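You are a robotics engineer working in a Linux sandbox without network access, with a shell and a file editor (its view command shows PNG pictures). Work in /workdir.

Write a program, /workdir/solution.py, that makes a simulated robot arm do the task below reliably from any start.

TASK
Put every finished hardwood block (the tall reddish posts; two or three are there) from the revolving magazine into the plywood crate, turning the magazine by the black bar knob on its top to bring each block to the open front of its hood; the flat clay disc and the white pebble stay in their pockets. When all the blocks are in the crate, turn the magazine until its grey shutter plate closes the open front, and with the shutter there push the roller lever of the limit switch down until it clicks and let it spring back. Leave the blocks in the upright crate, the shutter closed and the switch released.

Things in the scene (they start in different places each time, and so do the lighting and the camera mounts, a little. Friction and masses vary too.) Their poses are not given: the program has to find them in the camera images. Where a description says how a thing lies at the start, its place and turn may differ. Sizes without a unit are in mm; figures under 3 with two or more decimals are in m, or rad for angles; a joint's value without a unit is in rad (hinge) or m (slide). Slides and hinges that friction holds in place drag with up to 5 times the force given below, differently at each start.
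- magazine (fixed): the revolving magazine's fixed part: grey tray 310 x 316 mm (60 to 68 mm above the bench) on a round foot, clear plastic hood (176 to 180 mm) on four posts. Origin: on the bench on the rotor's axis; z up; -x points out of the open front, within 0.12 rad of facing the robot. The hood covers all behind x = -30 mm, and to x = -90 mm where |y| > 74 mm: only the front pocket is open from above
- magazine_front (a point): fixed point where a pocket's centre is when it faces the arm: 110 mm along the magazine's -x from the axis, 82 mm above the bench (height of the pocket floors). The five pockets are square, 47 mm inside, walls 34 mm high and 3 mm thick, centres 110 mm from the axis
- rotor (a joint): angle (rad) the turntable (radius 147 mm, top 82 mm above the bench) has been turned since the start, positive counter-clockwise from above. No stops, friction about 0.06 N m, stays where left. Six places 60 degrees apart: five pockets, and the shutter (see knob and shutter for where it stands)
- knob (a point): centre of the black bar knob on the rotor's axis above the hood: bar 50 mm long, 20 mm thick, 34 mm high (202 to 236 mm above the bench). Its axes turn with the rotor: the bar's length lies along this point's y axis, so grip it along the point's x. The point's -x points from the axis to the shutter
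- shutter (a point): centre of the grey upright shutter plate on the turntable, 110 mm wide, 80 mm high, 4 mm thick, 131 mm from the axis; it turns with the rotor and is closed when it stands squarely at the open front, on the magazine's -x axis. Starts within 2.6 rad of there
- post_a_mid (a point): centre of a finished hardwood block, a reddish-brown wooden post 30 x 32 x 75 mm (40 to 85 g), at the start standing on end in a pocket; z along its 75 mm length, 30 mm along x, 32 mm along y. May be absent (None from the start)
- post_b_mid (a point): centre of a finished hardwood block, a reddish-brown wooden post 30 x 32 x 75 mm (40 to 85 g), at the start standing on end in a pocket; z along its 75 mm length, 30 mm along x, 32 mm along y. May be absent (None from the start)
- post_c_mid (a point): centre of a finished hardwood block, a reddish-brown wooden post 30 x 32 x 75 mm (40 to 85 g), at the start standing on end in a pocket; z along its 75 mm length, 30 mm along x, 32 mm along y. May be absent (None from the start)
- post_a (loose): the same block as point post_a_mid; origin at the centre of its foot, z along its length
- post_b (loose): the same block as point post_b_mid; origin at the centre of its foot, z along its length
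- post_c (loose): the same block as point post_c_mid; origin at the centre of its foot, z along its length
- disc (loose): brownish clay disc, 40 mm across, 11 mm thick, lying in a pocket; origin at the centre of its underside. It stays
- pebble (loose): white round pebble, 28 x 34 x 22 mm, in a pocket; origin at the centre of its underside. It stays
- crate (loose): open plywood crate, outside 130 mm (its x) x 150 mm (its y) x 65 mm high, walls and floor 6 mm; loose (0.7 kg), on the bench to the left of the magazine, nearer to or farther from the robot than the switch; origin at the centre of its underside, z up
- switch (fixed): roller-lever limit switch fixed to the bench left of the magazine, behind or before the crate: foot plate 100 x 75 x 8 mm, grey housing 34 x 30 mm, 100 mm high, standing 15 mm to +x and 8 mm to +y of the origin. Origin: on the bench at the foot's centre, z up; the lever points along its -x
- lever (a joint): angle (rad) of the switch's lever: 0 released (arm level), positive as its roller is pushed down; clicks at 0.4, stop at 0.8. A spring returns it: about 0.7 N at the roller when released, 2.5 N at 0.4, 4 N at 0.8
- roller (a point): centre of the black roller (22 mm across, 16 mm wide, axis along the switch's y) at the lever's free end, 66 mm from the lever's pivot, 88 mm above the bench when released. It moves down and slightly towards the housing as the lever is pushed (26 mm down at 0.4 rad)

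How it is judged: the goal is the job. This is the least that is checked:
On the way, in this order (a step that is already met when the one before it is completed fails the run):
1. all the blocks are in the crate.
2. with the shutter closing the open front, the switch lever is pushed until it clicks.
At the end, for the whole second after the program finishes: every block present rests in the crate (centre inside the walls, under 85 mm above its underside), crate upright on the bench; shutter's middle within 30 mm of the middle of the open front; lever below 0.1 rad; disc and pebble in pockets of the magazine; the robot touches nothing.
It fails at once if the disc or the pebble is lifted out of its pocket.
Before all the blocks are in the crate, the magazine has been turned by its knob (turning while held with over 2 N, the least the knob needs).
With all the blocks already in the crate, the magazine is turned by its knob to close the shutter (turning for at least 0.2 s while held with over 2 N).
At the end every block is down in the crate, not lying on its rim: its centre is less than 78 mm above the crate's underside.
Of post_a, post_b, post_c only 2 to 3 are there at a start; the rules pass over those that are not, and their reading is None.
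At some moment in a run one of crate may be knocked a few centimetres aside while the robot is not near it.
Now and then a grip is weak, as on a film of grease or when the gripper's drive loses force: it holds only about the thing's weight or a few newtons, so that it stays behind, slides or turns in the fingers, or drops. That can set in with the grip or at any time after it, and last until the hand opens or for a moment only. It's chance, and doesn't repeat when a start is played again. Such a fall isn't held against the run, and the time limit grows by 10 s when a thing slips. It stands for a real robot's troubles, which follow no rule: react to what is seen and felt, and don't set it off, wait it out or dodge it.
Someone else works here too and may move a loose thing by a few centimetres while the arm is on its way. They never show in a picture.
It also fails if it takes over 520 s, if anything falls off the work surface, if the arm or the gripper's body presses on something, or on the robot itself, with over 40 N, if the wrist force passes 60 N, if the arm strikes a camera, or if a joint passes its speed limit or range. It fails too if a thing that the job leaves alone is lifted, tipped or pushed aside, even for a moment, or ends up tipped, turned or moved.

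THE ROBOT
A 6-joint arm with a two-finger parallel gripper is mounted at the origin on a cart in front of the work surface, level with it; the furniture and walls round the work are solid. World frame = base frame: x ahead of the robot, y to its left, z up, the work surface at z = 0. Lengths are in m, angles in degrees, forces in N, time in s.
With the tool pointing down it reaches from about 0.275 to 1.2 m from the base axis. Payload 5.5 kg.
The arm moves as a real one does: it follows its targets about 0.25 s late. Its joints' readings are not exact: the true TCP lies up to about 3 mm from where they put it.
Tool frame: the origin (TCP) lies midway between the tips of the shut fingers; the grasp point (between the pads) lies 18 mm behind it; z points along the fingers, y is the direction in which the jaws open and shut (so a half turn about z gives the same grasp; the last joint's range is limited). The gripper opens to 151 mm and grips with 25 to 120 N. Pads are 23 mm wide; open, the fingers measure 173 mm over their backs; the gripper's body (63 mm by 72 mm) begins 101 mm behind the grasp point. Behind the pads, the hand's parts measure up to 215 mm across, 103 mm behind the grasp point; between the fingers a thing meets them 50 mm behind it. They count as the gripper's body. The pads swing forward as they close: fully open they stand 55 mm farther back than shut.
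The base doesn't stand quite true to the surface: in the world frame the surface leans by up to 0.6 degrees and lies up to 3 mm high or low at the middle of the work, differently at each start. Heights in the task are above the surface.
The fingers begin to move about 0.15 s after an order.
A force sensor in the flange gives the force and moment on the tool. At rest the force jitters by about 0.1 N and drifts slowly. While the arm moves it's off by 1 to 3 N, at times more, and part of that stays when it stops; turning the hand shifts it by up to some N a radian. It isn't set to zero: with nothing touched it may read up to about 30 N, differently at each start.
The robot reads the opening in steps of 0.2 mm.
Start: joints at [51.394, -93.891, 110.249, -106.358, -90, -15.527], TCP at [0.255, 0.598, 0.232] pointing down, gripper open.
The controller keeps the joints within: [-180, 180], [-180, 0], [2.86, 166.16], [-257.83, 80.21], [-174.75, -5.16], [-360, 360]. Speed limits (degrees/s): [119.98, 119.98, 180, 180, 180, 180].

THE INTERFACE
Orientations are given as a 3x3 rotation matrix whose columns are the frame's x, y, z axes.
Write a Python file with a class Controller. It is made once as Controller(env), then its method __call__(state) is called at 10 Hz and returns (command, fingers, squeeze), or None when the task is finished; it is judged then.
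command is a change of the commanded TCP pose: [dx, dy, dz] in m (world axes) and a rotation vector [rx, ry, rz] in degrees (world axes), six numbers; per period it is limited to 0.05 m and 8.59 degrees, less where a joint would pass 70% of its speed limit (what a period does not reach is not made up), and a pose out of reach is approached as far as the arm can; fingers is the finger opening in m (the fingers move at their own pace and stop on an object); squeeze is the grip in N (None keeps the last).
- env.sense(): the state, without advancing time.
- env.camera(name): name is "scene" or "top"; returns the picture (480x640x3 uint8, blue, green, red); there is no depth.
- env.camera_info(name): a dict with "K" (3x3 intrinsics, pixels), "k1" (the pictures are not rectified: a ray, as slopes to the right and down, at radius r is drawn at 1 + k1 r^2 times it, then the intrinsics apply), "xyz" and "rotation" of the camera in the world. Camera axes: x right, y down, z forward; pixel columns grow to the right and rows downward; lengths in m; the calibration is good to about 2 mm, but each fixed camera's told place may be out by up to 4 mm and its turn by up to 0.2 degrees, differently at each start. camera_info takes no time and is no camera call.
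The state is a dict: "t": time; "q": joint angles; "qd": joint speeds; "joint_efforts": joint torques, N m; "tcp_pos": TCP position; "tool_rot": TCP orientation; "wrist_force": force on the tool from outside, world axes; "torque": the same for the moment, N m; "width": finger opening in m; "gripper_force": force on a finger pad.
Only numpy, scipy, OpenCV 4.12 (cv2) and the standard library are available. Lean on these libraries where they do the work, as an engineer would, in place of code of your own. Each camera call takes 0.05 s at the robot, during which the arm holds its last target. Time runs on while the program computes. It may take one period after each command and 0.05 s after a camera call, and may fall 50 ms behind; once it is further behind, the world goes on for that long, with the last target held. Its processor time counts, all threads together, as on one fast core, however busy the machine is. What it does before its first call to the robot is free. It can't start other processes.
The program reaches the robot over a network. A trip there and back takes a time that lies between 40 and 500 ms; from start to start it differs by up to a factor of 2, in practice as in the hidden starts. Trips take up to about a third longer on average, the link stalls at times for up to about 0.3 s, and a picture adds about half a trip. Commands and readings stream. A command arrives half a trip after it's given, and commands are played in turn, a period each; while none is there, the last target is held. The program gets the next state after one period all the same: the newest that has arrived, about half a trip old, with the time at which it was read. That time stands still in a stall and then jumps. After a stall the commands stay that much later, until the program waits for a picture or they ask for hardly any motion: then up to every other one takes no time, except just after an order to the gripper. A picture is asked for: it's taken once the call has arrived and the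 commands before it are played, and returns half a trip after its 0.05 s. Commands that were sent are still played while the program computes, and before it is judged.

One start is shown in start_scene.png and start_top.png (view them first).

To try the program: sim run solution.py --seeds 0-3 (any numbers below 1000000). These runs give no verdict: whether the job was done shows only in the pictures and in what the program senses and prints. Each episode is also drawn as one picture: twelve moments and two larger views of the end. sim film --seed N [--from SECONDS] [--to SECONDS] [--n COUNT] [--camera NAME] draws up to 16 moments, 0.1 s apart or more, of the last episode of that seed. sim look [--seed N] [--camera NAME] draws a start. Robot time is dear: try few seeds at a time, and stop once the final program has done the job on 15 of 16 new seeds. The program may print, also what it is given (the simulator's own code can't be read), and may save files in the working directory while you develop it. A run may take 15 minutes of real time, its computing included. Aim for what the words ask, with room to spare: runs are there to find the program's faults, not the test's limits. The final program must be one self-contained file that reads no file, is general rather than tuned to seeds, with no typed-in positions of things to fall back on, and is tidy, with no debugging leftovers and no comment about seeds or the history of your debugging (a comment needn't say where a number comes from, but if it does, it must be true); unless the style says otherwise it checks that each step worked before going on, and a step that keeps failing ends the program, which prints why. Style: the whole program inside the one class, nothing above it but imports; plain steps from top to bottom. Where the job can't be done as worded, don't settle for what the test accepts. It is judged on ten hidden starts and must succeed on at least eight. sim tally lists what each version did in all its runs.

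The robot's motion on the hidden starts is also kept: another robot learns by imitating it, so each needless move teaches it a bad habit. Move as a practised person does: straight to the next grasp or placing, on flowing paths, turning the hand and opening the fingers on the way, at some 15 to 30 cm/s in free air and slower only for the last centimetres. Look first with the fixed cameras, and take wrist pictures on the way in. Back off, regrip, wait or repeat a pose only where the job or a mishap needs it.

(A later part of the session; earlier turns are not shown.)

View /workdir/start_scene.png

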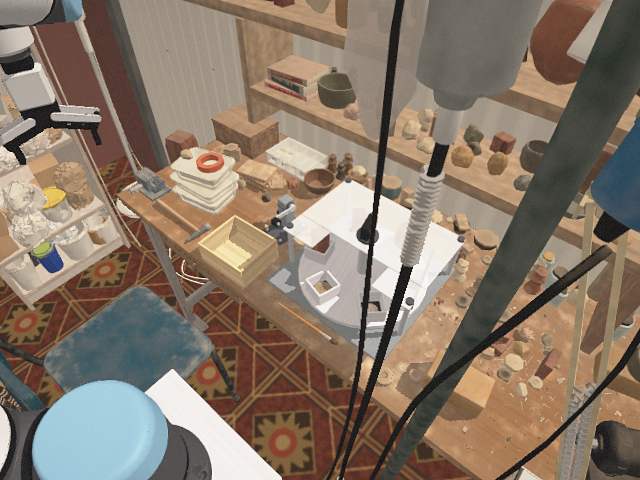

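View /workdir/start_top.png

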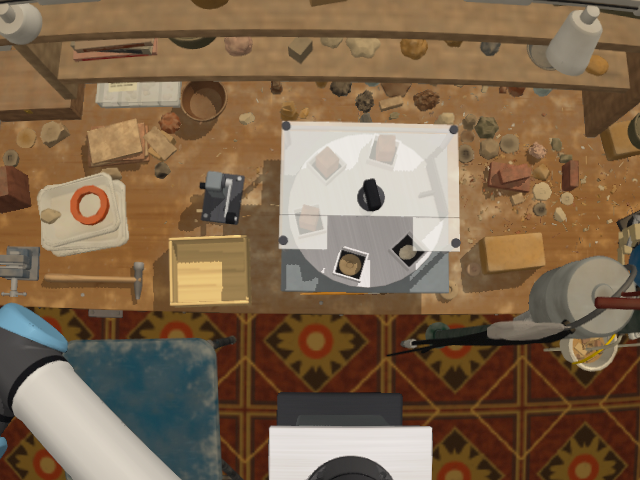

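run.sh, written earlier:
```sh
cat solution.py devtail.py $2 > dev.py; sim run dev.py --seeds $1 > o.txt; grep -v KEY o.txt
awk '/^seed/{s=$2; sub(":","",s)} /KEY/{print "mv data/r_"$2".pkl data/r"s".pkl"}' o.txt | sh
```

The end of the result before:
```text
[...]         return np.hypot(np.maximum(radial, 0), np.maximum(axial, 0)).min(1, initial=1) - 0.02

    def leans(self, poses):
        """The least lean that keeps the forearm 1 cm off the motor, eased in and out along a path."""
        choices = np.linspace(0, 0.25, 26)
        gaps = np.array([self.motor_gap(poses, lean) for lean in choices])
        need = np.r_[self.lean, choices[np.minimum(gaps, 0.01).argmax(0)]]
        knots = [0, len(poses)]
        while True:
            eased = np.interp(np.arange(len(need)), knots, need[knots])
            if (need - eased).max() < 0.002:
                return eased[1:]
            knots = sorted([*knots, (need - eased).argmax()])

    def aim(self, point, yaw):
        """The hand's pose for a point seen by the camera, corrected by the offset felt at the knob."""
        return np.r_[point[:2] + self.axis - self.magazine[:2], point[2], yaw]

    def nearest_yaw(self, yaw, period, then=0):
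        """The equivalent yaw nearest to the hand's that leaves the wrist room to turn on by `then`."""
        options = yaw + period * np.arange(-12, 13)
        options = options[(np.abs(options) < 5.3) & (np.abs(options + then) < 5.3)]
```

```bash
cd /workdir && sed -n 520,1000p solution.py
```

```text
        options = options[(np.abs(options) < 5.3) & (np.abs(options + then) < 5.3)]
        return options[np.abs(options - self.pose[3]).argmin()]

    def from_knob(self):
        return np.linalg.norm(self.pose[:2] - self.axis)

    def level(self, pose, z, pitch=0.0):
        """The pose moved along the hand's axis to the height z."""
        return np.r_[pose[:2] + (z - pose[2]) * np.tan(pitch) * self.heading(pose[3]), z, pose[3]]

    def rise(self):
        """The way point above the hand, if it stands too low to set off."""
        return [self.level(self.pose, self.EMPTY_Z + 0.015)] if self.pose[2] < self.KNOB_Z - 0.005 else []

    def travel(self, goal, fingers, z, pitch=0.0):
        """Across at height z and down in one sweep, setting the fingers as soon as they are past the knob."""
        def opening():
            along, across = np.abs(self.local(self.pose[[0, 1, 3]], self.axis))
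            return fingers if along > 0.052 or across > 0.13 or self.pose[2] > 0.24 else self.fingers

        way, speed = self.rise(), self.SPEED
        if self.from_knob() < 0.02:
            span = np.linalg.norm((goal - self.pose)[:2])
            if span > 0.18:
                way = [self.level(self.pose + (goal - self.pose) * 0.12 / span, self.KNOB_Z)]
            elif abs(self.local(goal[[0, 1, 3]], self.axis)[0]) > 0.065:
                z, speed = self.KNOB_Z, 0.2
            else:
                way, speed = [self.level(self.pose, z)], 0.15
        yield from self.move(*way, self.level(goal, z, pitch), goal, speed=speed, fingers=opening, pitch=pitch)

    def move(self, *goals, speed=SPEED, fingers=None, pitch=0.0, unless=None):
        """Sweep through the goals with rounded corners; `fingers` gives the opening on the way."""
        corners = np.array([self.pose, *goals])
        path, t = [self.pose], np.linspace(0, 1, 20)[:, None]
        for a, b, c in zip(corners, corners[1:], corners[2:]):
            p, q = (b + (end - b) * min(0.5, 0.08 / (np.linalg.norm((end - b)[:3]) + 1e-9)) for end in (a, c))
            path += [*np.linspace(path[-1], p, 30), *((1 - t) ** 2 * p + 2 * t * (1 - t) * b + t ** 2 * q)]
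        path = np.array([*path, *np.linspace(path[-1], corners[-1], 30)])
        legs = np.diff(path, axis=0)
        legs = np.maximum(np.linalg.norm(legs[:, :3], axis=1), 0.22 * np.abs(legs[:, 3])) + 1e-9
        gone = np.r_[0, np.cumsum(legs)]
        pace = np.minimum(speed, np.sqrt(np.minimum(1.4 * gone, 0.7 * (gone[-1] - gone))))
        times = np.r_[0, np.cumsum(2 * legs / (pace[1:] + pace[:-1]))]
        ticks = np.linspace(0, times[-1], int(10 * times[-1]) + 2)[1:]
        poses = np.column_stack([np.interp(ticks, times, column) for column in path.T])
        aloft = np.cumsum((poses[:, 2] > self.EMPTY_Z) + 1e-6)
        pitches = self.pitch + (pitch - self.pitch) * aloft / aloft[-1]
        for target in zip(poses, self.leans(poses), pitches):
            if unless and unless():
                return
            if fingers:
                self.fingers = fingers()
            yield from self.step(*target)

    def step(self, pose, lean, pitch):
        """Command a pose, over more than one period if the turn is too much for one."""
        old_place, old_turn = self.tool(self.pose, self.lean, self.pitch)
        place, turn = self.tool(pose, lean, pitch)
        self.pose, self.lean, self.pitch = pose, lean, pitch
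        command = np.r_[place - old_place, (turn * old_turn.inv()).as_rotvec(degrees=True)]
        periods = 1 + int(np.linalg.norm(command[3:]) / 8.4)
        for _ in range(periods):
            yield command / periods, float(self.fingers), self.SQUEEZE

    def hold(self, periods):
        for _ in range(periods):
            yield from self.step(self.pose, self.lean, self.pitch)

    def wait(self, done, periods):
        for _ in range(periods):
            yield from self.hold(1)
            if done():
                return True
        return False

    def arrive(self):
        if not (yield from self.wait(lambda: np.linalg.norm((self.hand() - self.pose)[:3]) < 0.004, 30)):
            raise RuntimeError("the arm does not reach its target")

    def feel(self):
        """The upward force on the hand, averaged over a moment."""
        total = 0
        for _ in range(2):
            yield from self.hold(1)
            total += self.state["wrist_force"][2]
        return total / 2

    # ------------------------------------------------------------------ finding things

    def find_magazine(self, top):
        """Start from the black knob amid the pale hood, then fit the caps of the hood's posts."""
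        grid = self.bench(0.2)
        pale = self.sample(top, top.image, grid).min(2)
        x, y, _ = grid.reshape(-1, 3)[(cv2.blur(pale, (91, 91)) - cv2.blur(pale, (17, 17))).argmax()]
        pose, fit = self.search(self.cap_score(top), (x, y, 0), (0.016, 0.016, 0.3), (0.004, 0.004, 0.02))
        if fit < 0.25:
            raise RuntimeError("I cannot find the magazine")
        return pose

    def cap_score(self, cam):
        caps = list(product((0.13, -0.075), (-0.15, 0.15)))
        hood, cap = (np.vstack([self.ring(x, y, 0.182, r) for x, y in caps]) for r in (0.0095, 0.005))
        return self.contrast(cam, cam.image[..., 2], hood, cap, 60)

    def find_rotor(self, top):
        """The knob's bar gives the yaw but for a half turn; the five pockets' rims settle it."""
        pixels = self.patch(top, np.r_[self.magazine[:2], 0.22], 22)
        grey = self.at(top.image, pixels).mean(1)
        black = np.percentile(grey, 8)
        dark = np.clip((black - grey) / (np.median(grey) - black), -0.2, 0)
        bar, _ = self.search(lambda p: self.likeness(self.upright(top, pixels, p, 0.01, 0.025, 0.202, 0.234), dark),
                             self.magazine, (0, 0, np.pi / 2), (1, 1, 0.1))
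        rim = self.pocket_score(top)
        fits = [self.search(lambda p: sum(rim(p + [0, 0, k * np.pi / 3]) for k in range(1, 6)) / 5,
                            bar + [0, 0, half], (0.001, 0.001, 0.14), (0.001, 0.001, 0.02)) for half in (0, np.pi)]
        pose, fit = max(fits, key=lambda found: found[1])
        if fit < 0.45:
            raise RuntimeError("I cannot make out the magazine's pockets")
        return pose[2]

    def pocket_score(self, top):
        rim, inside = (self.frame(-0.11, 0, 0.116, 0.025, 0.025, grow) for grow in (0, -0.004))
        return self.contrast(top, top.image[..., 0], rim, inside, 3)

    def pocket(self, k):
        """The frame on the rotor's axis whose -x points at place k; place 0 is the shutter."""
        return np.r_[self.magazine[:2], self.rotor + k * np.pi / 3]

    def off_pocket(self, k, points):
        return np.abs(self.local(self.pocket(k), points) - [-0.11, 0]).max(-1)

    def on_tray(self, points):
        return (np.abs(self.local(self.magazine, points) + [0.018, 0]) < [0.155, 0.157]).all(-1)

    def hood_depth(self, points):
        """How far inside the hood's outline the points are."""
        p = self.local(self.magazine, points)
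        x, y = p[..., 0], np.abs(p[..., 1])
        return np.minimum.reduce([np.maximum(x + 0.03, np.minimum(x + 0.09, y - 0.074)), 0.138 - x, 0.158 - y])

    def unveil(self, top):
        """The picture without the hood's haze, which shows pure over the pockets' black floors."""
        pixels = self.patch(top, np.r_[self.magazine[:2], 0.15], 115)
        colour, on_hood = self.at(top.image, pixels), self.unproject(top, pixels, 0.178)
        depth = self.hood_depth(on_hood)
        seam = (depth > 0) & (np.abs(self.local(self.magazine, on_hood)[:, 0] + 0.03) < 0.003)
        edge = seam | (np.abs(depth) < 0.003)
        under = (depth > 0) & ~edge
        seen, on_rims = colour[under], self.unproject(top, pixels[under], 0.116)
        hazes, weights = [], []
        for k in range(1, 6):
            off = self.off_pocket(k, on_rims)
            inside = seen[(off < 0.0235) & (seen[:, 1] > 0.72 * np.median(seen[:, 1]))]
            if len(inside) > 450:
                hazes.append(inside[np.argsort(inside.sum(1))[10:60]].mean(0))
                weights.append((off + 0.01) ** -4)
        haze = (weights / np.sum(weights, 0)).T @ hazes
        colour[under] = np.where(seen[:, 1:2] < haze[:, 1:2] - 10, seen, 5 * (seen - haze))
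        colour[edge & (colour[:, 0] > 0.7 * colour[:, 2])] = np.nan
        image = top.image.copy()
        image[pixels[:, 1], pixels[:, 0]] = colour
        return image

    @staticmethod
    def redness(image):
        """1 for the blocks' reddish brown; 0 for greys, the bench, plywood and clay."""
        blue, green, red = np.moveaxis(image, -1, 0)
        hue = (red - green) / np.maximum(red - blue, 1)
        return np.clip((hue - 0.52) / 0.08, 0, 1) * np.clip((red - 1.1 * blue - 8) / 10, 0, 1)

    def find_pocket_blocks(self, top, image):
        """Fit a standing block to whatever is brown in each pocket; the yellowest find is the disc."""
        brown = np.maximum(self.redness(image), np.clip((image[..., 2] - 1.4 * image[..., 0] - 8) / 16, 0, 1))
        finds = []
        for k in range(1, 6):
            middle = self.place(self.pocket(k), (-0.11, 0, 0.135))[0]
            pixels = self.patch(top, middle, 20)
            pixels = pixels[self.on_tray(self.unproject(top, pixels, 0.068)) & np.isfinite(self.at(brown, pixels))]
            seen, mouth = self.at(brown, pixels), self.off_pocket(k, self.unproject(top, pixels, 0.116)) < 0.0235

            def shown(poses):
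                head, whole = (self.upright(top, pixels, poses, *self.BLOCK[:2], z, 0.157) for z in (0.116, 0.082))
                return np.maximum(head, whole * mouth)

            pose, fit = self.search(lambda p: self.likeness(shown(p), seen), (*middle[:2], 0),
                                    (0.003, 0.003, np.pi / 4), (0.003, 0.003, np.pi / 16))
            cover = shown(pose[None])[0]
            if fit > 0.6 and cover @ seen > 0.5 * cover.sum():
                blue, green, red = (cover * seen) @ self.at(image, pixels)
                axes = Rotation.from_euler("z", pose[2]).apply(np.diag(self.BLOCK))
                # Err towards the pocket's middle, so that the jaws do not press the block against a wall.
                offset = pose[:2] - middle[:2]
                centre = np.r_[pose[:2] - offset * min(1, 0.0025 / (np.linalg.norm(offset) + 1e-9)), 0.1195]
                finds.append(SimpleNamespace(centre=centre, axes=axes, in_pocket=True, on_rotor=True,
                                             hue=(red - green) / (red - blue)))
        disc = np.clip(min((find.hue for find in finds), default=0), 0.5, 0.6)
        return [find for find in finds if find.hue > disc]

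    def add_fallen_blocks(self, top, image):
        """Fit a block to each new reddish patch that is not down in the crate or in a covered pocket."""
        red = np.nan_to_num(self.redness(image), nan=0.4)
        pixels = np.argwhere(cv2.blur(red, (5, 5)).T > 0.5)
        fresh = (self.on_tray(self.unproject(top, pixels, 0.068))
                 | (np.abs(self.at(top.image - self.first_picture, pixels)).max(1) > 12))
        at_rim = self.unproject(top, pixels, 0.07)
        fresh &= (np.abs(self.local(self.crate, at_rim)) > [0.062, 0.072]).any(1)
        fresh &= (np.abs(at_rim[:, :2] - self.magazine[:2]) < [0.22, 0.45]).all(1)
        for block in self.blocks:
            if self.hood_depth(block.centre) > -0.02:
                fresh &= self.silhouette(top, pixels, block.centre[None], 1.2 * block.axes[None])[0] == 0
        mask = np.zeros(red.shape, np.uint8)
        mask[pixels[fresh, 1], pixels[fresh, 0]] = 1
        mask = cv2.dilate(cv2.erode(mask, np.ones((5, 5))), np.ones((9, 9)))
        _, _, stats, middles = cv2.connectedComponentsWithStats(mask)
        for middle in middles[1:][stats[1:, cv2.CC_STAT_AREA] > 250]:
            find = self.fit_fallen_block(top, red, middle)
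            others = [block for block in self.blocks if np.linalg.norm(block.centre - find.centre) > 0.045]
            upright = find.axes[2, 2] > 0.99 * self.BLOCK[2]
            if find.fit > 0.6 and not (upright and len(others) < len(self.blocks)):
                self.blocks = [*others, find][:self.total]

    def fit_fallen_block(self, top, red, pixel):
        """Try the block lying and standing on each storey that could carry it, and aslant in a pocket."""
        over_hood = self.unproject(top, pixel, 0.195)
        on_hood = self.hood_depth(over_hood)[0] > 0 and self.redness(self.at(top.image, np.intp([pixel])))[0] > 0.5
        finds = []
        for storey, z in [(3, 0.195)] if on_hood else [(1, 0.025), (2, 0.1)]:
            guess, heights = self.unproject(top, pixel, z)[0], self.height_map(storey)
            pixels = self.patch(top, guess, 30)[::2]
            in_view = ~self.on_tray(self.unproject(top, pixels, 0.066)) | (storey > 1)
            at_pocket = storey == 2 and min(self.off_pocket(k, guess) for k in range(1, 6)) < 0.025
            for tilt in (None, 0, 0.25, 0.5, 0.75) if at_pocket else (None, 0):
                def score(poses):
                    shown = in_view * self.silhouette(top, pixels, *self.at_rest(heights, poses, tilt))
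                    return self.likeness(shown, self.at(red, pixels))

                pose, fit = self.search(score, (*guess[:2], 0), (0.014, 0.014, np.pi / 2), (0.007, 0.007, np.pi / 12))
                (centre,), (axes,) = self.at_rest(heights, pose[None], tilt)
                on_rotor = storey == 2 and np.linalg.norm(centre[:2] - self.magazine[:2]) < 0.125
                finds.append(SimpleNamespace(centre=centre, axes=axes, in_pocket=False, on_rotor=on_rotor, fit=fit))
        return max(finds, key=lambda find: find.fit)

    def at_rest(self, heights, poses, tilt):
        """Centres and half axes of blocks that tilt along the yaw; with no tilt given they lie as low as they can."""
        along, slopes = np.linspace(-0.03, 0.03, 21), np.linspace(-0.9, 0.9, 19)
        ground = self.heights_at(heights, self.place(poses, np.outer(along, [1, 0, 0])))
        if tilt is None:
            z = (ground[:, None] - np.outer(np.tan(slopes), along)).max(2) + self.BLOCK[0] / np.cos(slopes)
            z, tilts = z.min(1), np.pi / 2 - slopes[z.argmin(1)]
        else:
            tilts = np.full(len(poses), tilt)
            z = np.where(tilts, 0.123, np.median(ground[:, 6:15], 1) + self.BLOCK[2])
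        turns = Rotation.from_euler("ZY", np.c_[poses[:, 2], tilts]).as_matrix()
        return np.c_[poses[:, :2], z], (turns * self.BLOCK).transpose(0, 2, 1)

    def find_crate(self, top):
        """Vote for the crate's rim, a thin yellow rectangle, then fit it both ways round."""
        grid = self.bench(0.065)[::2, ::2]
        yellow = self.sample(top, top.image, self.bench(0.065)) @ np.float32([-0.6, 1, 0])
        ridge = np.minimum(cv2.morphologyEx(yellow, cv2.MORPH_TOPHAT, np.ones((7, 7))), 25)[::2, ::2]
        candidates = []
        for yaw in np.arange(-np.pi / 2, np.pi / 2, 0.07):
            rim = self.place((0, 0, yaw), self.frame(0, 0, 0, 0.062, 0.072, n=30))
            i, j, _ = np.round(rim / 0.004 + 25).astype(int).T
            kernel = np.zeros((51, 51), np.float32)
            kernel[i, j] = 1
            votes = cv2.filter2D(ridge, -1, kernel / kernel.sum(), borderType=cv2.BORDER_CONSTANT)
            candidates.append((votes.max(), *grid.reshape(-1, 3)[votes.argmax(), :2], yaw))
        _, x, y, yaw = max(candidates)
        score = self.rim_score(top, top.image[..., 1].copy())
        fits = [self.search(score, (x, y, self.wrap(2 * yaw + half) / 2), (0.028, 0.028, 0.08), (0.004, 0.004, 0.04))
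                for half in (0, np.pi)]
        pose, fit = max(fits, key=lambda found: found[1])
        if fit < 0.3:
            raise RuntimeError("I cannot find the crate")
        return pose

    def crate_shift(self, scene):
        """How far the scene camera, by rim and outline, clearly sees the crate from its last pose; and the fit."""
        blue, green, red = cv2.split(scene.image)
        yellow = np.clip((green - blue) / (np.abs(red - blue) + 8), 0.35, 0.7)
        pixels = self.patch(scene, np.r_[self.crate[:2], 0.065], 80)
        u, v = pixels[self.hood_depth(self.unproject(scene, pixels, 0.178)) > -0.004].T
        green[v, u] = yellow[v, u] = np.nan
        rim = self.rim_score(scene, 150 * np.log(green + 10))
        lines = np.array([self.frame(0, 0, 0, 0.065, 0.075, grow, 12) for grow in (-0.005, 0.005)])
        inner, outer = (np.linalg.norm(self.place(self.crate, line) - scene.xyz, axis=1) for line in lines)
        lines[:, outer > inner, 2] = 0.065  # the outline runs along the top of the far walls

        def score(poses):
            inside, outside = (self.sample(scene, yellow, self.place(poses, line)) for line in lines)
            edge = np.fmax(inside - outside, 0)
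            return (rim(poses) + (edge / (edge + 0.08)).mean(-1)) / 2

        pose, fit = self.search(score, self.crate, (0.068, 0.068, 0.07), (0.004, 0.004, 0.07))
        _, unmoved = self.search(score, self.crate, (0.003, 0.003, 0.02), (0.003, 0.003, 0.02))
        return (pose - self.crate) * (fit > max(unmoved + 0.04, 0.2)), fit

    def rim_score(self, cam, image):
        lines = [self.frame(0, 0, 0.065, 0.062, 0.072, grow, 12) for grow in (0, -0.007, 0.007)]

        def score(poses):
            rim, inside, outside = (self.sample(cam, image, self.place(poses, line)) for line in lines)
            ridge = np.fmax(rim - np.maximum(inside, outside), 0)
            return (ridge / (ridge + 15)).mean(-1)
        return score

    def find_stowed(self, top):
        """The cells of the bench grid that blocks in the crate take up."""
        red = self.redness(top.image)
        inside = (np.abs(self.local(self.crate, self.bench(0))) < [0.059, 0.069]).all(-1)
        low, high = (self.sample(top, red, self.bench(z)) > 0.6 for z in (0.008, 0.036))
        return cv2.morphologyEx((inside & low & high).astype(np.uint8), cv2.MORPH_OPEN, np.ones((5, 5))) > 0

    def check_crate(self, top):
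        """Find the crate, and count its blocks by the floor they take up: 1000 to 2600 mm2 each."""
        self.crate = self.find_crate(top)
        self.stowed = self.find_stowed(top)
        taken = 4 * self.stowed.sum()
        self.in_crate = np.clip(self.in_crate + (taken > self.taken + 500), (taken + 2200) // 2700, taken // 700)
        self.taken = taken

    def find_switch(self, top):
        """Find the grey foot plate on the wood left of the magazine and fit its outline."""
        grid = self.bench(0.02)
        grey = self.greyness(top)
        plate = (self.sample(top, grey, grid) > 0.75).astype(np.float32)
        beside = self.local(self.magazine, grid)
        votes = cv2.blur(plate, (37, 47)) - cv2.blur(plate, (67, 77))
        votes *= (beside[..., 1] > 0.17) & (np.abs(beside[..., 0]) < 0.2)
        x, y, _ = grid.reshape(-1, 3)[votes.argmax()]
        inside, outside = (self.frame(0, 0, 0.008, 0.05, 0.0375, grow, 10) for grow in (-0.003, 0.003))
        pose, fit = self.search(self.contrast(top, grey, inside, outside, 0.2), (x, y, 0),
                                (0.02, 0.02, 0.7), (0.004, 0.004, 0.07))
        if fit < 0.4:
            raise RuntimeError("I cannot find the switch")
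        return pose

    def find_motor(self, top):
        """Points on the grey motor that hangs right of the magazine and on the shaft below it, if it is there."""
        radius, bottom, lid = 0.039, 0.657, 0.768
        inside, outside = (np.vstack([self.ring(0, 0, bottom, r, 32)[:11], self.ring(0, 0, lid, r, 32)[-4:],
                                      np.linspace((r, 0, bottom), (r, 0, lid), 5)])
                           for r in (radius - 0.003, radius + 0.003))
        score = self.contrast(top, np.minimum(self.greyness(top), 0.85), inside, outside, 0.2)
        front_right = self.magazine * [1, 1, 0] - [0.2, 0.18, 0]
        (x, y, _), fit = self.search(score, front_right, (0.1, 0.09, 0), (0.003, 0.003, 1))
        if fit < 0.35:
            return np.zeros((0, 3))
        return np.vstack([self.ring(x, y, z, radius + 0.002, 20) for z in np.linspace(bottom - 0.004, lid, 7)]
                         + [self.ring(x, y, z, 0.018) for z in np.arange(bottom, 0.45, -0.02)])

    def greyness(self, top):
        """Blue over red: 1 for things as grey as the hood, about half that for wood."""
        ratio = (top.image[..., 0] + 5) / (top.image[..., 2] + 5)
        hood = self.place(self.magazine[None], self.ring(0.04, 0, 0.18, 0.06))
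        return ratio / np.median(self.sample(top, ratio, hood))

    # ------------------------------------------------------------------ cameras and model fitting

    def look(self, name):
        cam = SimpleNamespace(image=self.env.camera(name).astype(np.float32), **self.env.camera_info(name))
        if name == "scene":
            cam.xyz = cam.xyz + self.scene_shift
        return cam

    @staticmethod
    def project(cam, points):
        p = (points - np.float32(cam.xyz)) @ np.float32(cam.rotation)
        u, v = p[..., 0] / p[..., 2], p[..., 1] / p[..., 2]
        bend, k = 1 + cam.k1 * (u * u + v * v), np.float32(cam.K)
        return np.stack([k[0, 0] * u * bend + k[0, 2], k[1, 1] * v * bend + k[1, 2]], -1).astype(np.float32)

    @staticmethod
    def unproject(cam, pixels, z):
        """Where the pixels' rays meet the height z."""
        slopes = cv2.undistortPoints(np.array(pixels, float).reshape(-1, 1, 2), cam.K, np.r_[cam.k1, 0, 0, 0])[:, 0]
        rays = np.c_[slopes, np.ones(len(slopes))] @ cam.rotation.T
        return cam.xyz + rays * (z - cam.xyz[2]) / rays[:, 2:]

    def sample(self, cam, image, points):
        return cv2.remap(image, self.project(cam, points), None, cv2.INTER_LINEAR)

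    def patch(self, cam, point, half):
        """The pixels of a square round a point."""
        u, v = np.clip(self.project(cam, point).round().astype(int), half, [639 - half, 479 - half])
        return np.mgrid[u - half:u + half + 1, v - half:v + half + 1].reshape(2, -1).T

    @staticmethod
    def at(image, pixels):
        return image[pixels[:, 1], pixels[:, 0]]

    def contrast(self, cam, image, bright, dark, soft):
        """A score for poses: by how much each of a model's bright points outshines its dark partner."""
        image = np.ascontiguousarray(image)

        def score(poses):
            gap = self.sample(cam, image, self.place(poses, bright)) - self.sample(cam, image, self.place(poses, dark))
            return (gap / (np.abs(gap) + soft)).mean(-1)
        return score

    def silhouette(self, cam, pixels, centres, axes):
        """How much of each pixel each box covers; a box is its centre and its three half axes."""
        middle = self.project(cam, centres)
        edges = (self.project(cam, centres[:, None] + axes) - self.project(cam, centres[:, None] - axes)) / 2
        normals = edges[..., ::-1] * np.float32([1, -1]) / (np.linalg.norm(edges, axis=-1, keepdims=True) + 1e-6)
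        reach = np.abs(normals @ edges.transpose(0, 2, 1)).sum(-1, keepdims=True)
        outside = np.abs(normals @ np.float32(pixels.T) - normals @ middle[..., None]) - reach
        return np.clip(0.5 - 0.7 * outside.max(1), 0, 1)

    def upright(self, cam, pixels, poses, half_x, half_y, bottom, top):
        """The silhouettes of an upright box at the poses."""
        z = (bottom + top) / 2
        points = self.place(poses, [(0, 0, z), (half_x, 0, z), (0, half_y, z), (0, 0, top)])
        return self.silhouette(cam, pixels, points[:, 0], points[:, 1:] - points[:, :1])

    @staticmethod
    def likeness(models, seen):
        models, seen = models - models.mean(-1, keepdims=True), seen - seen.mean()
        return models @ seen / (np.linalg.norm(models, axis=-1) * np.linalg.norm(seen) + 1e-9)

    @staticmethod
    def search(score, start, span, step):
        """Coarse-to-fine grid search over three parameters: the best ones and their score."""
        best, span, step = (np.array(values, float) for values in (start, span, step))
        for _ in range(4):
            offsets = [np.arange(-round(a / b), round(a / b) + 1) * b for a, b in zip(span, step)]
            trials = best + np.stack(np.meshgrid(*offsets), -1).reshape(-1, 3)
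            scores = score(trials)
            best, span, step = trials[scores.argmax()], np.minimum(span, step), step / 2
        return best, scores.max()

    # ------------------------------------------------------------------ geometry

    @staticmethod
    def bench(z):
        """A 2 mm grid over the work area at height z."""
        x, y = np.mgrid[0.28:0.8:0.002, -0.3:0.5:0.002].astype(np.float32)
        return np.dstack([x, y, np.full_like(x, z)])

    @staticmethod
    def place(poses, points):
        """A thing's points in the world, for one pose or many."""
        poses = np.asarray(poses, np.float32)[..., None, :]
        x, y, z = np.asarray(points, np.float32).reshape(-1, 3).T
        cos, sin = np.cos(poses[..., 2]), np.sin(poses[..., 2])
        x, y = poses[..., 0] + cos * x - sin * y, poses[..., 1] + sin * x + cos * y
        return np.stack(np.broadcast_arrays(x, y, z), -1)

    @staticmethod
    def local(pose, points):
        """The x and y of world points in a thing's frame."""
        cos, sin = np.cos(pose[2]), np.sin(pose[2])
        return (points[..., :2] - pose[:2]) @ np.array([[cos, -sin], [sin, cos]])

    @staticmethod
    def ring(x, y, z, radius, n=12):
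        angles = np.arange(n) * 2 * np.pi / n
        return np.c_[x + radius * np.cos(angles), y + radius * np.sin(angles), np.full(n, z)]

    @staticmethod
    def frame(x, y, z, half_x, half_y, grow=0, n=6):
        """n points on each side of a rectangle, moved outwards by `grow`."""
        t, out_x, out_y = np.linspace(-0.85, 0.85, n), np.full(n, half_x + grow), np.full(n, half_y + grow)
        return np.c_[x + np.r_[t * half_x, t * half_x, out_x, -out_x],
                     y + np.r_[out_y, -out_y, t * half_y, t * half_y], np.full(4 * n, z)]

    @staticmethod
    def heading(angle):
        return np.array([np.cos(angle), np.sin(angle)])

    @staticmethod
    def wrap(angle):
        return (angle + np.pi) % (2 * np.pi) - np.pi
```

```bash
cd /workdir && python3 - <<'E'
s=open('solution.py').read()
old='''        """Across at height z and down in one sweep, setting the fingers as soon as they are past the knob."""
        def opening():
            along, across = np.abs(self.local(self.pose[[0, 1, 3]], self.axis))
            return fingers if along > 0.052 or across > 0.13 or self.pose[2] > 0.24 else self.fingers
'''
new='''        """Across at height z and down in one sweep, setting the fingers as soon as they are up and past the knob."""
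        def opening():
            along, across = np.abs(self.local(self.pose[[0, 1, 3]], self.axis))
            past_knob = along > 0.052 or across > 0.13 or self.pose[2] > 0.24
            return fingers if past_knob and self.pose[2] > 0.13 else self.fingers
'''
assert old in s
open('solution.py','w').write(s.replace(old,new))
E
sh run.sh 12; cat inj3.py
```

```text
seed 12: ran (59.44 s, 0.58 s of it while the program computed)
  peaks (forces smoothed over 0.04 s; joint_speed as a share of its limit): {'wrist_N': 26.57, 'joint_speed': 0.56}; upsets: ['crate knocked at 12.0 s']
  printed:
    Done: blocks in the crate, shutter closed, switch pressed and released.
    felt-seen [ 0.4 -1.3] felt-top [ 0.3 -2.9] maxlean 0.0 n 2
seed 12 drawn, picture: /workdir/pics/film_67_12.png
1 run
Dev=Controller
class Controller(Dev):
    shoved=False
    def close_shutter(s):
        if not s.shoved:
            s.shoved=True; d=s.roller_gap()+.003
            p=s.place(s.crate,(-.062,-.02,.047))[0]
            yield from s.travel(s.aim(p,s.nearest_yaw(s.crate[2]+np.pi/2,np.pi)),.024,.22)
            s.fingers=0; yield from s.hold(10)
            yield from s.move(s.pose+[d,0,.001,0],speed=.05); yield from s.hold(6); s.fingers=.02; yield from s.hold(4)
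        r=yield from Dev.close_shutter(s)
        print('gap',s.roller_gap()); return r
```

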